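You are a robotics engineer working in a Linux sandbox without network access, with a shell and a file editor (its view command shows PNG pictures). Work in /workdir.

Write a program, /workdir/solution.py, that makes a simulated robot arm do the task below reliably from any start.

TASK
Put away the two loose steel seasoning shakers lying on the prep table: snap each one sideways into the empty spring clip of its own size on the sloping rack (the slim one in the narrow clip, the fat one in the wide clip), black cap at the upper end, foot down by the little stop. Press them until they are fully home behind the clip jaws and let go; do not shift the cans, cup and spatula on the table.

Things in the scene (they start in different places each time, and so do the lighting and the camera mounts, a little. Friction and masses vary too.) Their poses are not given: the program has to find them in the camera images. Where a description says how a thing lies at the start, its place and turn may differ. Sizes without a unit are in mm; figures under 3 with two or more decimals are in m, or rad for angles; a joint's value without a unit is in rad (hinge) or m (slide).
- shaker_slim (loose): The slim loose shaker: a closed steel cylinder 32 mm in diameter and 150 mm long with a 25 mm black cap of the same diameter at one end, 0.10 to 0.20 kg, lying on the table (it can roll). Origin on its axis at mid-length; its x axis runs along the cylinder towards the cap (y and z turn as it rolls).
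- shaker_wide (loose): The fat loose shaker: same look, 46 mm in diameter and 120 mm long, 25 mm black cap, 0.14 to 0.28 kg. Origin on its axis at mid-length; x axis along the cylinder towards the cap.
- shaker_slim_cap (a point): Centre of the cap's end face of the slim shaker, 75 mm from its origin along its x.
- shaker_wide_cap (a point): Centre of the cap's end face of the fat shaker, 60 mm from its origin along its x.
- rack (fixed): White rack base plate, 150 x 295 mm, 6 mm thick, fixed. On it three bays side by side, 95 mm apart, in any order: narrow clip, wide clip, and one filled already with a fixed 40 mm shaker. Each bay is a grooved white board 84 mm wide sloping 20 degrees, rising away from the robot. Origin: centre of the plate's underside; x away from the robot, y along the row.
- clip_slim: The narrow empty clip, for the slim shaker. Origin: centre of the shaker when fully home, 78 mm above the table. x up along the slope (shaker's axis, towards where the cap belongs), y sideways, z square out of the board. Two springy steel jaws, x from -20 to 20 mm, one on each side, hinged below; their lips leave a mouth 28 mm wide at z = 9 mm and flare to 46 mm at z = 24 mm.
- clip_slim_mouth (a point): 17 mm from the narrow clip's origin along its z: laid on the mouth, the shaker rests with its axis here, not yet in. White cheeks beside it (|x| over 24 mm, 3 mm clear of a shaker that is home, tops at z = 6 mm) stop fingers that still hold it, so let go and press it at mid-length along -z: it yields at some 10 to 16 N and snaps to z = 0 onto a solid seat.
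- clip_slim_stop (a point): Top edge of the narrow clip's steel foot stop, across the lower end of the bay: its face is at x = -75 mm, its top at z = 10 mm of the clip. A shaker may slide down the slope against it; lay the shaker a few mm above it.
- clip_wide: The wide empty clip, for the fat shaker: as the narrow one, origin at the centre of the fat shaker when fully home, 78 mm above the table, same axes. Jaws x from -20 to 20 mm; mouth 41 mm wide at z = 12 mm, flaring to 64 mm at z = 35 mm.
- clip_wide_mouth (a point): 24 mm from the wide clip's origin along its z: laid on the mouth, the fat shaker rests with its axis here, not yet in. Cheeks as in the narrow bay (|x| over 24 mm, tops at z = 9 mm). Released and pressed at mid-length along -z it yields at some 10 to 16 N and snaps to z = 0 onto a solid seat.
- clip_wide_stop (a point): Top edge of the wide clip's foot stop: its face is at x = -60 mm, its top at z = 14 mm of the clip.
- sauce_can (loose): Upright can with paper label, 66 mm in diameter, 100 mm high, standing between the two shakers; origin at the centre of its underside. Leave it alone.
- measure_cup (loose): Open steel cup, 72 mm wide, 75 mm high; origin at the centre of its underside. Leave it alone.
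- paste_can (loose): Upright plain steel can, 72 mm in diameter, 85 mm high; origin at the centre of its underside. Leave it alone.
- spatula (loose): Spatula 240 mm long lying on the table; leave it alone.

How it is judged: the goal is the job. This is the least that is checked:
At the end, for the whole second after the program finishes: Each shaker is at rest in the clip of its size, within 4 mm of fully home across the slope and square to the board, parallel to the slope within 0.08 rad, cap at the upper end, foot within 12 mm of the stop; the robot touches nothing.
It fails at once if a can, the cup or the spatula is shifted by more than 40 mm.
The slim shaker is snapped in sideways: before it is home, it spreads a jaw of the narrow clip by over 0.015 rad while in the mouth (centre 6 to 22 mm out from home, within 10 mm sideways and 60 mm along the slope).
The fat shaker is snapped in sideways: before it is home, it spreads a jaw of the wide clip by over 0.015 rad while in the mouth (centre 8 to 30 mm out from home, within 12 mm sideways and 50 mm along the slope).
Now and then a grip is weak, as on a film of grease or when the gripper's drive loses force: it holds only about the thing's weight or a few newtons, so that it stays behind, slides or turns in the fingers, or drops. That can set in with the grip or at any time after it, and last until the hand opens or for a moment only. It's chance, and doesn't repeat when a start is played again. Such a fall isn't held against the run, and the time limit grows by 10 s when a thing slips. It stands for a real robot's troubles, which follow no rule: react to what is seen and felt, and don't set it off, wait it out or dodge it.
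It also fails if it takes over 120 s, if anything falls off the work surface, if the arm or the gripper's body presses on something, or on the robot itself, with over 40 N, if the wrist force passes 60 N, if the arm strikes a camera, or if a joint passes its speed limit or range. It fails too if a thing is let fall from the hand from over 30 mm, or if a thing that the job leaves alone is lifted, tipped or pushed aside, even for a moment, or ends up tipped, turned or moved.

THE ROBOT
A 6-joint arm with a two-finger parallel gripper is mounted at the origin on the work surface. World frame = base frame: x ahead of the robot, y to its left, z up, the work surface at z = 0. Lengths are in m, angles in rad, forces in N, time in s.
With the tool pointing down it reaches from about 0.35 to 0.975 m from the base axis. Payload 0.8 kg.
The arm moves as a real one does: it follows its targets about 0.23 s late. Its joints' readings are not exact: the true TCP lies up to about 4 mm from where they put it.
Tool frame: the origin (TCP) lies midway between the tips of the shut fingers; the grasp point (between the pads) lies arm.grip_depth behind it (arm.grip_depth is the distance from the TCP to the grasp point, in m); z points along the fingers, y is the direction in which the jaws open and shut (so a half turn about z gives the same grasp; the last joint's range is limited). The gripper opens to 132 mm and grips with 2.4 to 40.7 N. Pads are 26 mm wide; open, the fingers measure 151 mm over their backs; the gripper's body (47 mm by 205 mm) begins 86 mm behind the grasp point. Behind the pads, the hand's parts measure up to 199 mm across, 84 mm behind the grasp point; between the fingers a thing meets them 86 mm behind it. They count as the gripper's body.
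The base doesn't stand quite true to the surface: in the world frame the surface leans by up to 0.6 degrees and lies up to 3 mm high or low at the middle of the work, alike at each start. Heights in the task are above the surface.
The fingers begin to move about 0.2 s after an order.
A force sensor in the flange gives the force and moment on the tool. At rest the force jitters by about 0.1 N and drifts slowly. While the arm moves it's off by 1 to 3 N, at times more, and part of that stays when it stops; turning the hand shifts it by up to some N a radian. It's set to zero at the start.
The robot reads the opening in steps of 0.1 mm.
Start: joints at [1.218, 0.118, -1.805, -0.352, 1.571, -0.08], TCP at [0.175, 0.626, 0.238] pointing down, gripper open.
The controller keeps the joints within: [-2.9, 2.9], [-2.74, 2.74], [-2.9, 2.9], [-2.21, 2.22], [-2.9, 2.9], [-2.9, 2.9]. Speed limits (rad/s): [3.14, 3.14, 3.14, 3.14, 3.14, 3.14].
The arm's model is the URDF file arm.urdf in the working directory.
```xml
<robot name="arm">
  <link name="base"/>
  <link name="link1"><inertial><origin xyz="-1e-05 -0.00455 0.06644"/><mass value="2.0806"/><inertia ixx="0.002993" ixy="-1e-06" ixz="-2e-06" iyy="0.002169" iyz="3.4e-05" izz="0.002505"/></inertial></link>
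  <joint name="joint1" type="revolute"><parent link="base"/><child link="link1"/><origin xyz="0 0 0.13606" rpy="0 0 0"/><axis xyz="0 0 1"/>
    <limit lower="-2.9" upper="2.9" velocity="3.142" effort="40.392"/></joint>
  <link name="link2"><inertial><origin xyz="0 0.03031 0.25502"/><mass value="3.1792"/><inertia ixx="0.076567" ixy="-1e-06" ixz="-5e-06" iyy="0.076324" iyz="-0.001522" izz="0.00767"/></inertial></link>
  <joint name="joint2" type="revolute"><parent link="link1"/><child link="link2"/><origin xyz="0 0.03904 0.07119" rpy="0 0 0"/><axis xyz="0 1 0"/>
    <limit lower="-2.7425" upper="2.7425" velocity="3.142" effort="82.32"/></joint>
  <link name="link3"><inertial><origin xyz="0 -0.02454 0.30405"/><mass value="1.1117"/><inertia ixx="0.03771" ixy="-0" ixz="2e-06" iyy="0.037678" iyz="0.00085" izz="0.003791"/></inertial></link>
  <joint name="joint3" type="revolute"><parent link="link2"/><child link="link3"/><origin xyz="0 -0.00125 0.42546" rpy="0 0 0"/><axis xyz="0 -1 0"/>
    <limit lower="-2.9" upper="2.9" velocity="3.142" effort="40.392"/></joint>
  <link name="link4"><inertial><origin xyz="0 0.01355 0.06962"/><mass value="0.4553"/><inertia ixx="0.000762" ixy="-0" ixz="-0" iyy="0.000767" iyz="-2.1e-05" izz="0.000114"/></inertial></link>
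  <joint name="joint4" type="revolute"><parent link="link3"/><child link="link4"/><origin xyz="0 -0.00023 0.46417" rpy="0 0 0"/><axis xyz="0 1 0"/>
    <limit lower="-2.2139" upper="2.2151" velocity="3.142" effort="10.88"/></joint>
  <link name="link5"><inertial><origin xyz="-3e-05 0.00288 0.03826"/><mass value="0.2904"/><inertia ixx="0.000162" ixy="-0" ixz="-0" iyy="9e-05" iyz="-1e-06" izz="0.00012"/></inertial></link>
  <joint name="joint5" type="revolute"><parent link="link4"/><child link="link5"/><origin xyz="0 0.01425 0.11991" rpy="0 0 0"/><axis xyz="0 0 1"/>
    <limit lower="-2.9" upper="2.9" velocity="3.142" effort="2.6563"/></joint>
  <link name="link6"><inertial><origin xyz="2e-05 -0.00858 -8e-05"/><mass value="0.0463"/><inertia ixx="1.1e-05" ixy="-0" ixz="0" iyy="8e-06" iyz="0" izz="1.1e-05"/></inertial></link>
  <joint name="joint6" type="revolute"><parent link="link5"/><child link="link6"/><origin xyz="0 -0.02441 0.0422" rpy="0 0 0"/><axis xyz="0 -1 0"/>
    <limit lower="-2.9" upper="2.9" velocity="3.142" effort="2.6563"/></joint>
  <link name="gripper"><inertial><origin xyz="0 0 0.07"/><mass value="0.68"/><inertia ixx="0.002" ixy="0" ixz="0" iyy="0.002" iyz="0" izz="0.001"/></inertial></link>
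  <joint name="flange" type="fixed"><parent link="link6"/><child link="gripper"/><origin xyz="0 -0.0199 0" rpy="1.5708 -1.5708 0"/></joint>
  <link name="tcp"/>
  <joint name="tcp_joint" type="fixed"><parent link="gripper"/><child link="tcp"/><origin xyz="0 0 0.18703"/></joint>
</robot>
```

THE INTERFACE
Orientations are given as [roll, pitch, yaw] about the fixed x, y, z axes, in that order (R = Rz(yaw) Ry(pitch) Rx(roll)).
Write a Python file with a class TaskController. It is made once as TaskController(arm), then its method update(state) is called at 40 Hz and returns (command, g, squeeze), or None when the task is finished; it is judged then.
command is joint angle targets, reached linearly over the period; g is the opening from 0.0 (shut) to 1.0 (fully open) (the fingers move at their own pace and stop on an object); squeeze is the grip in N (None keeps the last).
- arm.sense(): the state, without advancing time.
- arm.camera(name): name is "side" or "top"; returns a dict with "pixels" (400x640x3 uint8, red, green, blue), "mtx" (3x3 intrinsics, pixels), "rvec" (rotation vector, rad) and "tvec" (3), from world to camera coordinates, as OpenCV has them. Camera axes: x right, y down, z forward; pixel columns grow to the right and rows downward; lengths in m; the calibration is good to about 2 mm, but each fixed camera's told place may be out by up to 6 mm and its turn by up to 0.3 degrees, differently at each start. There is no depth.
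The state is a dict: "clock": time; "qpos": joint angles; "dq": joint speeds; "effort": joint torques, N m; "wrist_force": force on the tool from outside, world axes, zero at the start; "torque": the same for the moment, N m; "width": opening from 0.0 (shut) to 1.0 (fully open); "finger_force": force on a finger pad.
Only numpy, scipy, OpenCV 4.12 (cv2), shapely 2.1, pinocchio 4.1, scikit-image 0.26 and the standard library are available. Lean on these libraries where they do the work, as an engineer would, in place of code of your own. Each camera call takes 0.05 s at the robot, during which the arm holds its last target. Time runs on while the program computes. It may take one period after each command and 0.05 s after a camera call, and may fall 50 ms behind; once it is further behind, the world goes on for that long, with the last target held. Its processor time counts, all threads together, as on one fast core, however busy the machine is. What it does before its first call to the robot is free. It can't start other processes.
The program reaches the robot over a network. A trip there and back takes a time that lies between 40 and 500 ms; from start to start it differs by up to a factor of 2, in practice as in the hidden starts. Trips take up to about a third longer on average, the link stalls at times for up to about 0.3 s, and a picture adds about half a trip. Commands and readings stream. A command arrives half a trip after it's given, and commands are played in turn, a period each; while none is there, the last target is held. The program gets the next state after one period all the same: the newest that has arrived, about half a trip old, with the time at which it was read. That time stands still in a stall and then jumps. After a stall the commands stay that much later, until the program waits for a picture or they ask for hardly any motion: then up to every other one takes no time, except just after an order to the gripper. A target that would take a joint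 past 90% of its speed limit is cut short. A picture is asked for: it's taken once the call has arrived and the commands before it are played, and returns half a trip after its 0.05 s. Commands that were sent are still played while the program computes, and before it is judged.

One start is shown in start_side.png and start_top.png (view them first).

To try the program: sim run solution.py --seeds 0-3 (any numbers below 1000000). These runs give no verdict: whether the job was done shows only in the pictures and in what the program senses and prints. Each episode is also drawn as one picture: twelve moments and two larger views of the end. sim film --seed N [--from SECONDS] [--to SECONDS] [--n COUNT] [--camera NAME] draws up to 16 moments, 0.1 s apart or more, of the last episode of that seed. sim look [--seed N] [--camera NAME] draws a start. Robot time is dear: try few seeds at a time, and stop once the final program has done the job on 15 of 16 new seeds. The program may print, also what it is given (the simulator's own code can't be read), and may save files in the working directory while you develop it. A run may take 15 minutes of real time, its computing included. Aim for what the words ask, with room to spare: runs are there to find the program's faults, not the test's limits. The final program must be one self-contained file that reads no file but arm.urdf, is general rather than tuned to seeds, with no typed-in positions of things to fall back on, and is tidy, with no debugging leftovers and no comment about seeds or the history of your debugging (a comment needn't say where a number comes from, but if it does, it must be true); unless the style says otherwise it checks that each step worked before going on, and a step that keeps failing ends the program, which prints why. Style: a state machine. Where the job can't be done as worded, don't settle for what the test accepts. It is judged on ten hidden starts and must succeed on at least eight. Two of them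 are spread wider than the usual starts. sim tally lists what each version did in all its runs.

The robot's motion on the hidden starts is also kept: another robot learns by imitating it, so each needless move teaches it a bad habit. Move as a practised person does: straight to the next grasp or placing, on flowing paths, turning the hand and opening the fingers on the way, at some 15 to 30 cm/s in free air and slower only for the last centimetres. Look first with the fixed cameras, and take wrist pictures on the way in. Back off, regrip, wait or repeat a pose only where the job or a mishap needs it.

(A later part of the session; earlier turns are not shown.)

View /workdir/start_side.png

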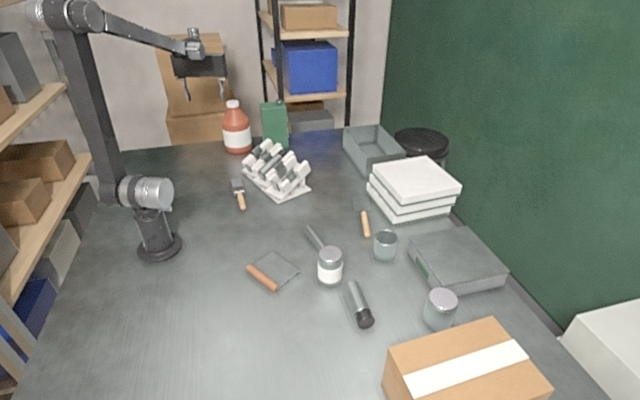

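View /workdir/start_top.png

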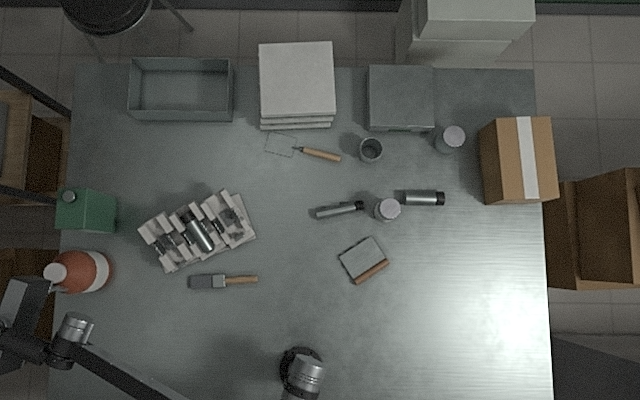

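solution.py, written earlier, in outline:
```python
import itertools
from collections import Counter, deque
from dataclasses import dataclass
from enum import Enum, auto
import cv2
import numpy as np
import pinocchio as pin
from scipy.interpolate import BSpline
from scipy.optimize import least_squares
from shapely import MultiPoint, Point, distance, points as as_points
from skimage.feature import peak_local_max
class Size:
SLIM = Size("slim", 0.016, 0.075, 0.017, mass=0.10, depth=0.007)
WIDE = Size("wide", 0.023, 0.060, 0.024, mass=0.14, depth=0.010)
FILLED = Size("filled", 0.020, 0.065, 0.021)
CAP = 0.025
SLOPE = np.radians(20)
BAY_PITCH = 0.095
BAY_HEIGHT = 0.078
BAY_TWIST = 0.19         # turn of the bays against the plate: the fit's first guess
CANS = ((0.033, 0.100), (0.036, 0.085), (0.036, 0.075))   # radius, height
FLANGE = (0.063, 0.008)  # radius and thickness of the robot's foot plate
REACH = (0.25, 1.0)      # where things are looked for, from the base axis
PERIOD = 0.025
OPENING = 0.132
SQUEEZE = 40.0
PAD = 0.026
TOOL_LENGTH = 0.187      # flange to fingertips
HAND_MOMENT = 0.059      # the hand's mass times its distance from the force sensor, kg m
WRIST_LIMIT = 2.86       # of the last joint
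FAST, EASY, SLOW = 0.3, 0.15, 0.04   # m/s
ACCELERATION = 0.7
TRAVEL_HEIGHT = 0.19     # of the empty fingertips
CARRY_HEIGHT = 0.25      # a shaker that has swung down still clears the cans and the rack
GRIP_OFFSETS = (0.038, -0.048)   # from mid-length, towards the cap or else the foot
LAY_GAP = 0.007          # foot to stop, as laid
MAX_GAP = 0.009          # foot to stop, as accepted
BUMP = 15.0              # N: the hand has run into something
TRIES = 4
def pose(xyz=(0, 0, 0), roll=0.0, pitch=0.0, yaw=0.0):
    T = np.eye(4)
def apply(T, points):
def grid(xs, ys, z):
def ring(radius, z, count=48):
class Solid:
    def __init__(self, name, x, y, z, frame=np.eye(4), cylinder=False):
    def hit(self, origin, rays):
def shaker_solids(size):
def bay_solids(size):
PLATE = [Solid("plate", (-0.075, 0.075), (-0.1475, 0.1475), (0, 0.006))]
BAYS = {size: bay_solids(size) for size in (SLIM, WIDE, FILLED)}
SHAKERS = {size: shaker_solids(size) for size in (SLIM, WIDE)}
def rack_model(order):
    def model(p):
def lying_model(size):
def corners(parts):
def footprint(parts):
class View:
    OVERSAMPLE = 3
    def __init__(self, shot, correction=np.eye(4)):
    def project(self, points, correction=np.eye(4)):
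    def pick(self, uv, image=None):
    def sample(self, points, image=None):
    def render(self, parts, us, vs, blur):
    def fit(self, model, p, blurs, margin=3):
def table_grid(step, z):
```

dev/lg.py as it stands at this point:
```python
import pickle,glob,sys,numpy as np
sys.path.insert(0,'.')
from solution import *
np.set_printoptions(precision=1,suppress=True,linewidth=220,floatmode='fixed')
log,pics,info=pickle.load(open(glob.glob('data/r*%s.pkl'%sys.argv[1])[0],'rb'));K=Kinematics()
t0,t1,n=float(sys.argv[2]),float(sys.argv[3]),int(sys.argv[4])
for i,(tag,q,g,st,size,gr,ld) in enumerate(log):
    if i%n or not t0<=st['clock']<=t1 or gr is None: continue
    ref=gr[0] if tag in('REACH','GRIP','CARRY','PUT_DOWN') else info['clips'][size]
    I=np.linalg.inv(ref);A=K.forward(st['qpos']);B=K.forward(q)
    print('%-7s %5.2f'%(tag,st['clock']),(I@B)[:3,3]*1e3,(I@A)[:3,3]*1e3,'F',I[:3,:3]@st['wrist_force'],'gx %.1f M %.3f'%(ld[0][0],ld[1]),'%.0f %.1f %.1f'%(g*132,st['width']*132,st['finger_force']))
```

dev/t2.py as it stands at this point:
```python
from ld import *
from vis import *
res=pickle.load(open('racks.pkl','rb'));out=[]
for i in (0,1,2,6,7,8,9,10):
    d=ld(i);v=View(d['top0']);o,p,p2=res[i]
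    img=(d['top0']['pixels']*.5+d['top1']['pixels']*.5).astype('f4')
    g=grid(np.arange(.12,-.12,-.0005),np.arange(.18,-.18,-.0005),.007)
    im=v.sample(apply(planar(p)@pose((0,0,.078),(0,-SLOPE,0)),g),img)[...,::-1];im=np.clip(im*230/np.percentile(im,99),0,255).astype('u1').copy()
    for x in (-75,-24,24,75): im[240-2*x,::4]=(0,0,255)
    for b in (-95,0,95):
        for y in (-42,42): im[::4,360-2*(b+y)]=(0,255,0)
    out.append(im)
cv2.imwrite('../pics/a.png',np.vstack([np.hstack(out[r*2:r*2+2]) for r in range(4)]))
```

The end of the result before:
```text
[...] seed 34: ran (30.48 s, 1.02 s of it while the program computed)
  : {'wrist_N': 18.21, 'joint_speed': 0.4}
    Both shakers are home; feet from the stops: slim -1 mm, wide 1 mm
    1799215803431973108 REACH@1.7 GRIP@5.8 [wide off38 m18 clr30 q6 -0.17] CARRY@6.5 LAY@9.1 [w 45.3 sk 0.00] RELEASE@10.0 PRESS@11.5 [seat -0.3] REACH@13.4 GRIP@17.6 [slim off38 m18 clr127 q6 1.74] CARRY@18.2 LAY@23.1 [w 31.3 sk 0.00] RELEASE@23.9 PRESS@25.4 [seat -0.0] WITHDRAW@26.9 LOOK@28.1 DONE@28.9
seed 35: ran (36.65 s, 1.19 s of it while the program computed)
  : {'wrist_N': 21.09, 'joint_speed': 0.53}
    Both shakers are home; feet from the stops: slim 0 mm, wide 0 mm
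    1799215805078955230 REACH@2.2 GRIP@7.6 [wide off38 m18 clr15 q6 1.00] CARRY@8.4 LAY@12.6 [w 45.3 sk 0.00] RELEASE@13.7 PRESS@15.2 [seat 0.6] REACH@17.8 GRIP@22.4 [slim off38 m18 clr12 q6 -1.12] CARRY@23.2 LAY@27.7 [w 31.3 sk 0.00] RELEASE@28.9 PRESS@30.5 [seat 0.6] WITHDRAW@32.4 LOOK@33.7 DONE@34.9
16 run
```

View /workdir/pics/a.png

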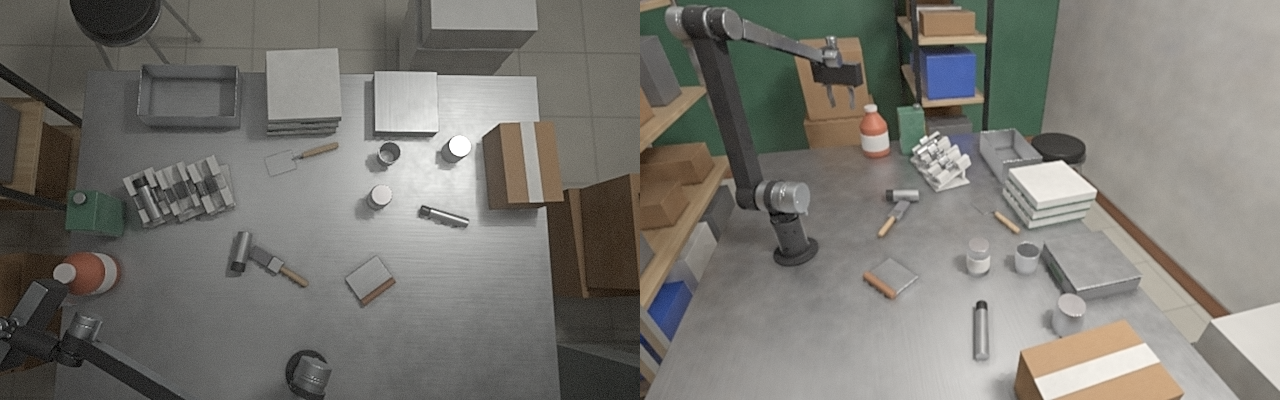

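```bash
cd /workdir; python dev/lg.py 482551 14 16.6 3; cat > dev/t8.py <<'E'
import pickle,glob,sys,numpy as np
sys.path.insert(0,'.')
from solution import *
np.set_printoptions(precision=3,suppress=True,linewidth=220);ims=[]
for id in sys.argv[1:]:
    log,pics,info=pickle.load(open(glob.glob('data/r*%s.pkl'%id)[0],'rb'))
    V=[View(*p) for p in zip(pics[-1][2],info['C'])];ko=MultiPoint([apply(T,(x,y,0))[:2] for T in info['clips'].values() for x in(-.08,.08) for y in(-.05,.05)]).convex_hull
    im=cv2.resize(V[0].rgb[...,::-1],None,fx=1.5,fy=1.5)
    for k,(s,cap,h) in enumerate(cap_guesses(V,ko)[:10]):
        print(k,round(s,3),cap,round(h,2),end=' ')
        cv2.putText(im,str(k),tuple((V[0].project(cap)*1.5).astype(int)),0,.4,(0,0,255))
        for z in (SLIM,WIDE):
            m=lying_model(z);p,e=V[0].fit(m,align_cap(V[0],z,cap,h),(1.2,.8,.8));q,e2=V[1].fit(m,p,(1,.8));print('|',p,'%.2f c%.2f %.2f'%(e,cap_contrast(V[0],z,m(p)[0][1]),e2),q-p,end='')
        print()
    ims.append(np.hstack([im,cv2.resize(V[1].rgb[...,::-1],None,fx=1.5,fy=1.5)]));print()
cv2.imwrite('pics/a.png',np.vstack(ims))
E
python dev/t8.py 257680 292230
```

View /workdir/pics/a.png

```text
PRESS   14.01 [ 2.1 -0.0 38.0] [18.9 -0.4 48.0] F [0.0 0.5 0.0] gx -3.3 M -0.021 0 1.5 0.0
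PRESS   14.07 [ 2.1 -0.0 38.0] [13.2 -0.8 46.5] F [-0.0  0.7  0.6] gx -3.6 M -0.022 0 0.4 0.0
PRESS   14.16 [ 2.1  0.0 36.8] [ 8.0 -0.8 44.4] F [-0.2  0.4 -0.0] gx -3.7 M -0.026 0 0.4 0.0
PRESS   14.22 [ 2.2  0.0 34.6] [ 7.1 -0.8 44.1] F [0.4 0.7 0.4] gx -3.8 M -0.025 0 0.4 0.0
PRESS   14.29 [ 2.2  0.0 32.4] [ 6.3 -1.0 43.1] F [1.2 0.9 0.6] gx -3.6 M -0.025 0 0.4 0.0
PRESS   14.38 [ 2.3  0.0 30.2] [ 4.2 -0.9 41.0] F [0.8 0.4 0.3] gx -3.5 M -0.028 0 0.4 0.0
PRESS   14.45 [ 2.3  0.0 28.0] [ 3.7 -0.5 40.3] F [0.3 1.0 0.6] gx -3.4 M -0.026 0 0.4 0.0
PRESS   14.53 [ 2.3  0.0 25.9] [ 3.3 -0.4 39.5] F [0.5 0.6 0.7] gx -3.4 M -0.023 0 0.4 0.0
PRESS   14.61 [ 2.3  0.0 24.5] [ 2.9 -0.1 38.7] F [0.0 0.6 0.5] gx -3.4 M -0.025 0 0.4 0.0
PRESS   14.68 [ 2.3  0.0 23.2] [ 2.7  0.0 37.6] F [0.1 0.4 0.8] gx -3.4 M -0.022 0 0.4 0.0
PRESS   14.75 [ 2.3  0.0 21.9] [ 2.2  0.1 36.0] F [0.1 0.7 0.1] gx -3.4 M -0.021 0 0.4 0.0
PRESS   14.83 [ 2.3  0.0 20.0] [ 2.0  0.2 34.2] F [-0.3  0.3  2.4] gx -3.4 M -0.038 0 0.4 1.0
PRESS   14.91 [ 2.3  0.0 18.8] [ 2.8  0.8 33.4] F [-2.5  1.0  8.2] gx -3.4 M -0.202 0 0.4 3.5
PRESS   14.97 [ 2.3  0.0 18.3] [ 3.6  1.1 32.5] F [-1.5  1.1  9.3] gx -3.4 M -0.337 0 0.4 4.3
PRESS   15.03 [ 2.3  0.0 17.7] [ 4.3  1.1 31.8] F [-1.4  0.8  9.4] gx -3.4 M -0.486 0 0.4 4.8
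PRESS   15.13 [ 2.2  0.0 16.1] [ 5.4  1.1 30.0] F [0.3 1.1 9.6] gx -3.4 M -0.406 0 0.4 4.5
PRESS   15.20 [ 2.2  0.0 15.1] [ 5.7  1.1 28.7] F [1.7 1.4 8.3] gx -3.5 M -0.203 0 0.4 3.7
PRESS   15.28 [ 2.2  0.0 13.8] [ 5.5  1.0 26.4] F [3.5 1.1 4.9] gx -3.4 M 0.097 0 0.4 2.4
PRESS   15.36 [ 2.2  0.0 12.6] [ 4.0  1.7 23.9] F [0.5 1.3 8.6] gx -3.4 M 0.287 0 0.4 4.2
PRESS   15.43 [ 2.1  0.0 11.5] [ 4.2  1.7 23.4] F [-3.2  0.9 15.5] gx -3.4 M 0.084 0 0.4 6.8
PRESS   15.50 [ 2.1  0.0 10.7] [ 4.7  1.9 23.2] F [-3.6  0.8 17.1] gx -3.5 M -0.317 0 0.4 7.5
PRESS   15.59 [2.1 0.0 9.9] [ 5.6  2.1 22.9] F [-4.1  0.8 19.1] gx -3.5 M -0.766 0 0.4 8.3
PRESS   15.66 [2.1 0.0 9.5] [ 6.5  2.4 22.6] F [-3.9  1.5 18.6] gx -3.6 M -0.955 0 0.4 8.4
PRESS   15.72 [2.1 0.0 9.5] [ 7.4  2.8 22.3] F [-4.1  1.1 19.0] gx -3.5 M -0.959 0 0.4 8.4
PRESS   15.81 [2.1 0.0 9.5] [ 8.6  3.3 21.9] F [-4.7  1.9 19.9] gx -3.6 M -0.957 0 0.4 8.9
PRESS   15.88 [2.1 0.0 9.5] [ 9.4  3.7 21.4] F [-4.7  2.1 21.8] gx -3.6 M -0.987 0 0.4 9.6
PRESS   15.96 [2.1 0.0 9.5] [10.3  4.4 21.0] F [-4.6  2.0 21.7] gx -3.6 M -1.028 0 0.4 9.8
REACH   16.02 [262.4 713.8  65.8] [266.1 719.6  78.1] F [-12.2  -0.1  19.4] gx -3.7 M -1.052 0 0.4 9.9
REACH   16.10 [261.2 713.5  69.9] [266.4 720.3  77.3] F [-1.5  2.4  9.8] gx -3.6 M -0.907 0 0.4 3.9
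REACH   16.18 [258.7 713.0  78.0] [263.9 716.5  71.0] F [-9.7 -0.8 14.1] gx -3.7 M -0.572 0 0.4 7.9
REACH   16.26 [255.2 712.4  89.1] [266.9 714.9  72.6] F [-3.0  0.5 10.9] gx -3.5 M -0.420 0 0.4 6.0
REACH   16.33 [251.3 711.6 101.2] [266.9 714.8  72.5] F [-5.3 -0.1 12.3] gx -3.6 M -0.128 0 0.4 6.4
REACH   16.42 [246.9 710.7 114.4] [266.9 714.9  72.6] F [-4.3  0.5 11.3] gx -3.5 M -0.239 0 0.4 6.1
REACH   16.48 [241.8 709.5 129.4] [266.9 714.9  72.6] F [-5.8 -0.2 12.7] gx -3.6 M -0.051 82 0.4 6.7
REACH   16.52 [244.1 695.6 139.6] [266.9 714.9  72.6] F [-4.4 -0.1 11.6] gx -3.6 M -0.081 82 0.4 6.1
0 0.12 [ 0.484 -0.359  0.022] 1.31 | [ 0.47  -0.416  1.284] 0.07 c0.28 0.08 [-0.005 -0.005 -0.022]| [ 0.466 -0.401  1.287] 0.09 c0.23 0.12 [-0.002 -0.018 -0.018]
1 0.12 [ 0.733 -0.377  0.022] 4.71 | [ 0.737 -0.315  4.719] 0.20 c-0.10 0.14 [-0.007  0.02   0.   ]| [ 0.724 -0.333  4.728] 0.23 c-0.31 0.17 [ 0.004  0.018 -0.006]
2 0.105 [0.307 0.226 0.022] 2.97 | [0.366 0.201 2.924] 0.33 c0.61 0.27 [ 0.001  0.011 -0.003]| [0.352 0.211 2.924] 0.25 c0.43 0.16 [ 0.004 -0.017 -0.001]
3 0.079 [ 0.73  -0.326  0.022] 4.71 | [ 0.735 -0.289  4.713] 0.28 c-0.07 0.11 [-0.006 -0.    -0.007]| [ 0.724 -0.278  4.708] 0.43 c-0.02 0.15 [ 0.004 -0.019  0.017]
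4 0.074 [ 0.454 -0.41   0.022] 1.31 | [ 0.454 -0.444  1.278] 0.46 c-0.10 0.25 [ 0.003  0.022 -0.003]| [ 0.468 -0.42   1.287] 0.22 c0.04 0.11 [ 0.002 -0.001 -0.006]
5 0.071 [0.652 0.031 0.022] 1.92 | [ 0.677 -0.011  1.886] 0.29 c-0.11 0.23 [-0.004 -0.029 -0.002]| [ 0.671 -0.018  1.87 ] 0.28 c-0.02 0.36 [ 0.008 -0.009  0.002]
6 0.071 [ 0.445 -0.455  0.022] 4.45 | [ 0.469 -0.418  4.429] 0.13 c-0.01 0.38 [-0.003 -0.    -0.041]| [ 0.463 -0.415  4.416] 0.25 c-0.04 0.33 [ 0.003 -0.005 -0.03 ]
7 0.066 [0.256 0.025 0.022] 4.45 | [0.274 0.082 4.322] 0.42 c0.11 0.42 [ 0.024  0.007 -0.2  ]| [0.275 0.068 4.393] 0.44 c0.04 0.47 [ 0.01   0.003 -0.19 ]
8 0.063 [ 0.892 -0.191  0.022] 0.0 | [ 0.829 -0.189  0.009] 0.17 c0.02 0.48 [0.001 0.001 0.27 ]| [ 0.834 -0.181  0.016] 0.16 c0.03 0.59 [-0.007 -0.016 -0.105]
9 0.06 [ 0.73  -0.206  0.022] 1.57 | [ 0.735 -0.294  1.573] 0.26 c0.05 0.11 [-0.006  0.005 -0.005]| [ 0.736 -0.253  1.574] 0.46 c0.01 0.19 [-0.008 -0.032  0.004]

0 0.12 [ 0.535 -0.371  0.022] 0.35 | [ 0.473 -0.382  0.397] 0.21 c0.71 0.38 [-0.     0.011 -0.097]| [ 0.484 -0.37   0.365] 0.11 c0.62 0.14 [-0.002 -0.007 -0.024]
1 0.12 [0.598 0.418 0.022] 0.52 | [0.55  0.371 0.596] 0.41 c0.74 0.44 [0.018 0.034 0.451]| [0.553 0.381 0.565] 0.38 c0.69 0.38 [-0.003  0.018  0.03 ]
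2 0.12 [ 0.472 -0.155  0.022] 2.97 | [ 0.535 -0.17   2.925] 0.20 c0.60 0.32 [0.01  0.012 0.176]| [ 0.519 -0.164  2.925] 0.14 c0.50 0.33 [ 0.025 -0.019 -0.002]
3 0.098 [ 0.289 -0.245  0.022] 5.15 | [ 0.278 -0.211  5.146] 0.15 c-0.39 0.28 [ 0.001  0.001 -0.029]| [ 0.28  -0.201  5.144] 0.18 c-0.03 0.20 [ 0.003 -0.004 -0.018]
4 0.095 [0.337 0.118 0.022] 4.19 | [0.354 0.17  4.174] 0.38 c0.04 0.32 [ 0.015 -0.006 -0.036]| [0.36  0.169 4.183] 0.35 c0.28 0.41 [-0.002 -0.007 -0.043]
5 0.092 [ 0.664 -0.113  0.022] 4.71 | [ 0.666 -0.048  4.63 ] 0.16 c-0.09 0.23 [-0.     0.016  0.11 ]| [ 0.666 -0.054  4.693] 0.20 c-0.22 0.20 [-0.007 -0.004 -0.003]
6 0.081 [ 0.844 -0.2    0.022] 0.0 | [ 0.786 -0.188  0.013] 0.36 c-0.05 0.47 [ 0.017  0.037 -0.033]| [ 0.804 -0.189  0.009] 0.36 c-0.05 0.50 [0.01  0.003 0.469]
7 0.081 [ 0.823 -0.2    0.022] 3.14 | [ 0.864 -0.194  3.134] 0.19 c0.04 0.22 [ 0.001  0.01  -0.005]| [ 0.865 -0.188  3.14 ] 0.20 c0.06 0.14 [ 0.018 -0.01  -0.059]
8 0.08 [0.31  0.073 0.022] 4.45 | [0.325 0.126 4.339] 0.34 c0.12 0.49 [ 0.002  0.022 -0.098]| [0.318 0.113 4.38 ] 0.32 c0.07 0.46 [-0.003 -0.014 -0.19 ]
9 0.08 [ 0.874 -0.2    0.022] 0.0 | [ 0.815 -0.209  0.006] 0.33 c-0.02 0.43 [0.022 0.019 0.239]| [ 0.842 -0.202  0.003] 0.18 c-0.01 0.39 [-0.011  0.003 -0.011]
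```

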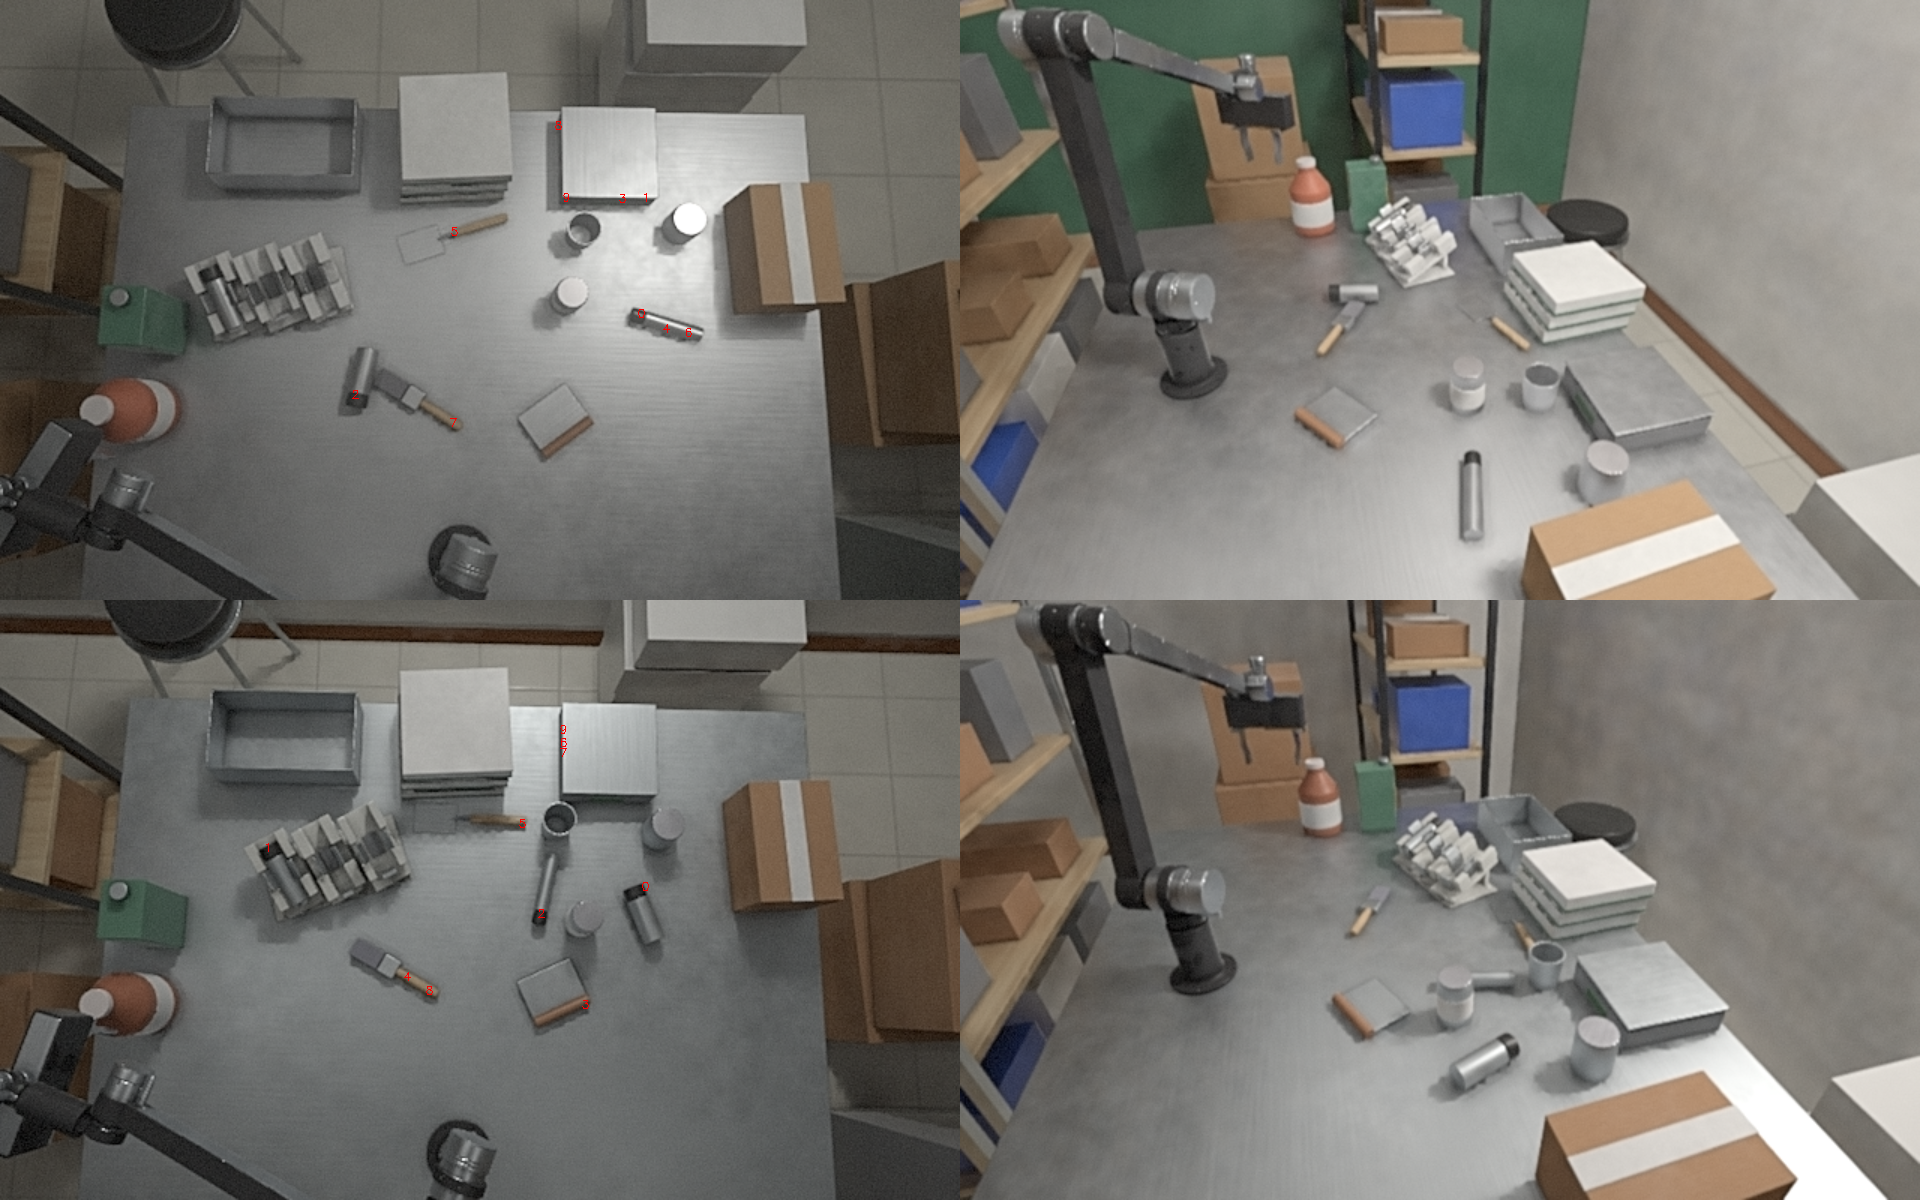

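```bash
cd /workdir; python dev/lg.py 482551 11.3 13.6 4; echo; python dev/lg.py 871438 9.4 13.8 4; python - <<'E'
import pickle,glob,sys,numpy as np
sys.path.insert(0,'.')
from solution import *
for f in sorted(glob.glob('data/r*.pkl'))[-16:]:
    log,pics,info=pickle.load(open(f,'rb'))
    print(f[-10:-4],[[(lambda g:g if g is None else round(float(g)*1e3,1))(find_in_clip(View(d[0],info['C'][0]),z,info['clips'][z.name])) for z in (SLIM,WIDE,FILLED)] for tag,st,d in pics[-1:]])
E
```

```text
LAY     11.31 [45.9  0.0 25.1] [49.0  4.4 86.2] F [-0.7  0.8 -0.1] gx -3.3 M -0.047 0 31.5 39.6
LAY     11.40 [45.5  0.0 20.2] [48.5  5.3 74.1] F [ 0.2  0.8 -0.1] gx -3.3 M -0.048 0 31.5 39.6
LAY     11.49 [45.3  0.0 16.3] [48.0  5.5 63.2] F [-0.1  0.5  0.1] gx -3.3 M -0.049 0 31.5 39.6
LAY     11.60 [45.1  0.0 13.1] [47.7  5.0 51.9] F [ 0.2  0.8 -0.5] gx -3.3 M -0.049 0 31.5 39.6
LAY     11.69 [45.0  0.0 11.5] [46.6  4.3 43.0] F [-0.2  0.5 -0.6] gx -3.3 M -0.049 0 31.5 39.6
LAY     11.78 [45.0 -0.0 11.0] [45.7  4.5 35.9] F [-0.3  1.2 -0.8] gx -3.3 M -0.050 0 31.5 39.6
LAY     11.90 [45.0 -0.0 11.0] [44.4  2.7 27.0] F [-0.5  0.2 -0.7] gx -3.4 M -0.049 0 31.5 39.6
LAY     12.02 [45.0 -0.0 11.0] [43.3  1.6 20.4] F [-0.1  0.7 -0.5] gx -3.3 M -0.045 0 31.5 39.6
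LAY     12.11 [45.0 -0.0 11.0] [42.6  0.7 16.4] F [-0.6  0.8  0.3] gx -3.4 M -0.063 0 31.5 39.6
LAY     12.18 [45.0 -0.0 11.0] [42.8  0.7 14.6] F [-0.1  0.9  2.2] gx -3.4 M -0.161 0 31.5 39.6
RELEASE 12.31 [45.0 -0.0 11.0] [43.3 -0.2 12.2] F [-1.4  0.8  4.1] gx -3.4 M -0.402 47 31.3 40.0
RELEASE 12.41 [45.0 -0.0 11.0] [44.0 -0.2 11.6] F [-0.9  0.4  4.4] gx -3.4 M -0.634 47 31.3 40.0
RELEASE 12.47 [45.0 -0.0 11.0] [44.6 -0.5 11.6] F [-1.0  0.5  4.3] gx -3.3 M -0.731 47 31.3 40.0
RELEASE 12.61 [45.0 -0.0 11.0] [44.8 -0.8 11.2] F [-1.1  0.5  4.4] gx -3.3 M -0.756 47 31.3 40.0
RELEASE 12.70 [45.0 -0.0 11.0] [45.0 -0.9 11.2] F [-1.0  0.5  4.4] gx -3.3 M -0.764 47 31.3 40.0
RELEASE 12.79 [45.0 -0.0 11.0] [45.1 -0.9 11.1] F [-0.5  0.4  4.2] gx -3.4 M -0.766 47 31.3 40.0
RELEASE 12.91 [45.1  0.0 13.0] [44.9 -0.7 10.7] F [-0.1  0.8  0.6] gx -3.3 M -0.494 47 42.8 0.0
RELEASE 13.02 [45.2  0.0 21.7] [45.0  0.4 10.6] F [0.0 0.4 0.1] gx -3.3 M -0.194 47 46.9 0.0
RELEASE 13.12 [45.2  0.0 36.2] [44.8  0.8 10.5] F [0.0 0.7 0.1] gx -3.4 M -0.018 47 47.2 0.0
RELEASE 13.21 [40.0  0.0 48.7] [44.9  0.8 10.6] F [-0.0  0.5  0.2] gx -3.3 M -0.017 0 47.3 0.0
RELEASE 13.32 [26.9  0.0 51.0] [44.9  0.7 10.5] F [0.3 0.5 0.1] gx -3.4 M -0.016 0 47.3 0.0
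RELEASE 13.41 [15.3  0.0 50.4] [44.7  0.8 10.4] F [0.1 0.4 0.8] gx -3.3 M -0.016 0 47.3 0.0
RELEASE 13.51 [ 6.6  0.0 47.1] [42.9  0.1 12.2] F [-0.6  0.5 -0.8] gx -3.4 M -0.025 0 47.3 0.0

LAY      9.44 [46.0 -0.0 26.6] [48.1  3.8 70.8] F [ 0.3 -0.1 -1.3] gx -3.3 M -0.009 0 31.3 39.9
LAY      9.54 [45.6 -0.0 21.5] [47.6  4.4 59.4] F [-0.7 -0.5 -1.1] gx -3.3 M -0.011 0 31.3 39.9
LAY      9.65 [45.3 -0.0 17.3] [47.1  4.6 48.3] F [ 0.5  0.0 -0.4] gx -3.3 M -0.011 0 31.3 39.9
LAY      9.74 [45.1 -0.0 13.9] [45.9  4.7 39.8] F [ 0.2  0.1 -1.2] gx -3.3 M -0.013 0 31.3 39.9
LAY      9.84 [45.0 -0.0 11.9] [44.9  4.5 32.0] F [ 0.4 -0.3 -1.0] gx -3.3 M -0.012 0 31.3 39.9
LAY      9.94 [45.0 -0.0 11.0] [43.8  3.2 25.3] F [ 0.3  0.4 -0.6] gx -3.3 M -0.013 0 31.3 39.9
LAY     10.03 [45.0 -0.0 11.0] [42.9  1.7 20.3] F [-0.0  0.1 -1.7] gx -3.3 M -0.014 0 31.3 39.9
LAY     10.15 [45.0 -0.0 11.0] [42.5  0.7 15.7] F [ 0.2 -0.2  2.9] gx -3.4 M -0.106 0 31.3 39.9
RELEASE 10.25 [45.0 -0.0 11.0] [43.2 -0.1 13.5] F [ 0.3 -0.2  3.5] gx -3.4 M -0.329 47 31.3 40.0
RELEASE 10.32 [45.0 -0.0 11.0] [44.0 -0.6 12.6] F [ 0.2 -0.0  2.9] gx -3.4 M -0.562 47 31.3 40.0
RELEASE 10.44 [45.0 -0.0 11.0] [44.6 -0.9 11.8] F [-0.2 -0.0  3.6] gx -3.3 M -0.620 47 31.3 40.0
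RELEASE 10.54 [45.0 -0.0 11.0] [45.0 -1.1 11.5] F [-0.3  0.0  3.6] gx -3.3 M -0.636 47 31.3 40.0
RELEASE 10.64 [45.0 -0.0 11.0] [45.1 -0.8 11.3] F [-0.3 -0.2  3.7] gx -3.3 M -0.636 47 31.3 40.0
RELEASE 10.74 [45.0 -0.0 12.0] [45.0 -0.7 10.9] F [ 0.2 -0.0  0.0] gx -3.3 M -0.392 47 41.9 0.0
RELEASE 10.84 [45.2 -0.0 18.9] [45.3 -0.1 11.0] F [ 0.6 -0.4  0.2] gx -3.4 M -0.133 47 46.6 0.0
RELEASE 10.95 [45.2 -0.0 32.4] [45.0 -0.4 10.8] F [ 0.7 -0.2 -0.2] gx -3.4 M 0.023 47 47.2 0.0
RELEASE 11.04 [43.0 -0.0 46.8] [45.2 -0.4 10.9] F [ 0.7 -0.2  0.0] gx -3.4 M 0.025 0 47.3 0.0
RELEASE 11.14 [30.0 -0.0 50.8] [44.8 -0.3 10.7] F [ 0.5 -0.2 -0.1] gx -3.3 M 0.021 0 47.3 0.0
RELEASE 11.22 [18.0 -0.0 50.7] [43.3 -0.5 12.3] F [ 0.4 -0.5 -0.9] gx -3.4 M 0.018 0 47.3 0.0
RELEASE 11.34 [ 8.4 -0.0 48.2] [48.1 -0.3 25.7] F [ 1.0 -1.0 -0.6] gx -3.4 M 0.022 0 47.3 0.0
RELEASE 11.44 [ 3.2 -0.0 43.1] [49.4 -0.2 39.6] F [ 1.8 -0.3  0.9] gx -3.3 M 0.025 0 45.9 0.0
RELEASE 11.54 [ 2.1 -0.0 38.5] [42.2  0.2 47.5] F [ 1.0  0.2 -0.0] gx -2.8 M 0.020 0 29.9 0.0
PRESS   11.64 [ 2.1 -0.0 38.0] [29.4  0.5 49.3] F [ 1.7 -0.0  0.2] gx -2.9 M 0.019 0 9.9 0.0
PRESS   11.75 [ 2.1 -0.0 38.0] [16.7  0.3 47.7] F [ 1.7 -0.1 -0.3] gx -3.4 M 0.021 0 1.0 0.0
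PRESS   11.84 [ 2.1 -0.0 37.3] [ 9.7  0.1 45.0] F [0.3 0.5 0.1] gx -3.7 M 0.020 0 0.4 0.0
PRESS   11.94 [ 2.2 -0.0 34.6] [ 7.0  0.1 44.1] F [ 0.7 -0.1 -0.0] gx -3.8 M 0.021 0 0.4 0.0
PRESS   12.04 [ 2.3 -0.0 31.6] [ 5.5 -0.2 42.4] F [0.9 0.4 0.3] gx -3.6 M 0.022 0 0.4 0.0
PRESS   12.13 [ 2.3 -0.0 28.7] [ 3.9 -0.0 40.6] F [ 0.6 -0.0  0.2] gx -3.4 M 0.016 0 0.4 0.0
PRESS   12.24 [ 2.3 -0.0 25.9] [ 3.5 -0.0 39.1] F [ 0.7 -0.0  0.8] gx -3.5 M 0.020 0 0.4 0.0
PRESS   12.34 [ 2.3 -0.0 23.2] [ 2.8 -0.1 36.5] F [ 0.9 -0.4  0.1] gx -3.4 M 0.020 0 0.4 0.0
PRESS   12.44 [ 2.3 -0.0 20.6] [ 3.0 -0.2 34.2] F [-0.8 -0.1  4.2] gx -3.4 M -0.016 0 0.4 1.9
PRESS   12.53 [ 2.3 -0.0 18.8] [ 4.1  0.8 32.8] F [-0.9  0.5  8.1] gx -3.5 M -0.191 0 0.4 4.0
PRESS   12.65 [ 2.2 -0.0 17.2] [ 5.2  2.8 30.7] F [0.5 0.0 9.1] gx -3.4 M -0.298 0 0.4 4.2
PRESS   12.74 [ 2.2 -0.0 15.1] [ 5.0  4.0 28.0] F [3.0 0.5 5.7] gx -3.4 M -0.095 0 0.4 3.0
PRESS   12.82 [ 2.2 -0.0 13.4] [ 3.2  4.0 24.6] F [3.1 1.3 3.3] gx -3.3 M 0.140 0 0.4 1.6
PRESS   12.94 [ 2.1 -0.0 11.9] [ 3.5  4.5 22.9] F [-1.6  1.2 14.3] gx -3.5 M -0.003 0 0.4 6.3
PRESS   13.05 [ 2.1 -0.0 10.7] [ 5.0  5.4 21.9] F [-1.3  1.5 15.4] gx -3.6 M -0.370 0 0.4 6.7
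CHOOSE  13.15 [ 2.1 -0.0  9.9] [ 6.0  6.7 20.6] F [-0.2  1.8 14.0] gx -3.5 M -0.582 0 0.4 6.1
REACH   13.24 [-750.7  146.8   68.4] [-759.1  146.0   75.3] F [-0.7 -5.3 12.5] gx -3.5 M -0.443 0 0.4 5.6
REACH   13.34 [-749.7  143.8   78.4] [-760.6  146.3   74.3] F [-0.7 -7.8 14.9] gx -3.5 M -0.297 0 0.4 8.4
REACH   13.44 [-748.1  139.3   93.4] [-761.0  146.6   74.0] F [  0.7 -12.1  18.2] gx -3.5 M -0.541 0 0.4 12.1
REACH   13.55 [-746.3  134.0  110.2] [-753.9  148.0   70.5] F [ 1.1 -2.2 10.0] gx -3.4 M -0.673 0 0.4 5.1
REACH   13.65 [-743.7  127.6  129.8] [-750.2  149.1   71.6] F [1.1 0.1 6.3] gx -3.3 M -0.548 82 0.4 4.5
REACH   13.74 [-724.7  135.1  141.8] [-749.3  144.2   71.7] F [-0.1  1.7 -1.0] gx -3.4 M 0.028 82 0.4 0.0
457126 [[-3.0, -4.0, -3.5]]
479136 [[-1.0, -0.5, -1.0]]
518505 [[0.0, 0.5, 0.0]]
785939 [[-2.5, -1.0, -1.5]]
975091 [[0.5, 1.0, -0.5]]
482551 [[-2.0, -2.5, -1.0]]
014049 [[-3.5, -2.5, -4.0]]
292230 [[None, None, 0.5]]
822318 [[-1.0, -0.5, -0.5]]
789087 [[1.0, 0.0, 0.5]]
871438 [[-4.0, -4.0, -3.0]]
603142 [[-2.0, -2.5, -1.5]]
004375 [[-2.5, -2.0, -1.0]]
435419 [[-4.0, -3.0, -2.5]]
973108 [[-3.5, -1.5, -2.5]]
955230 [[-2.5, -2.5, -2.5]]
```

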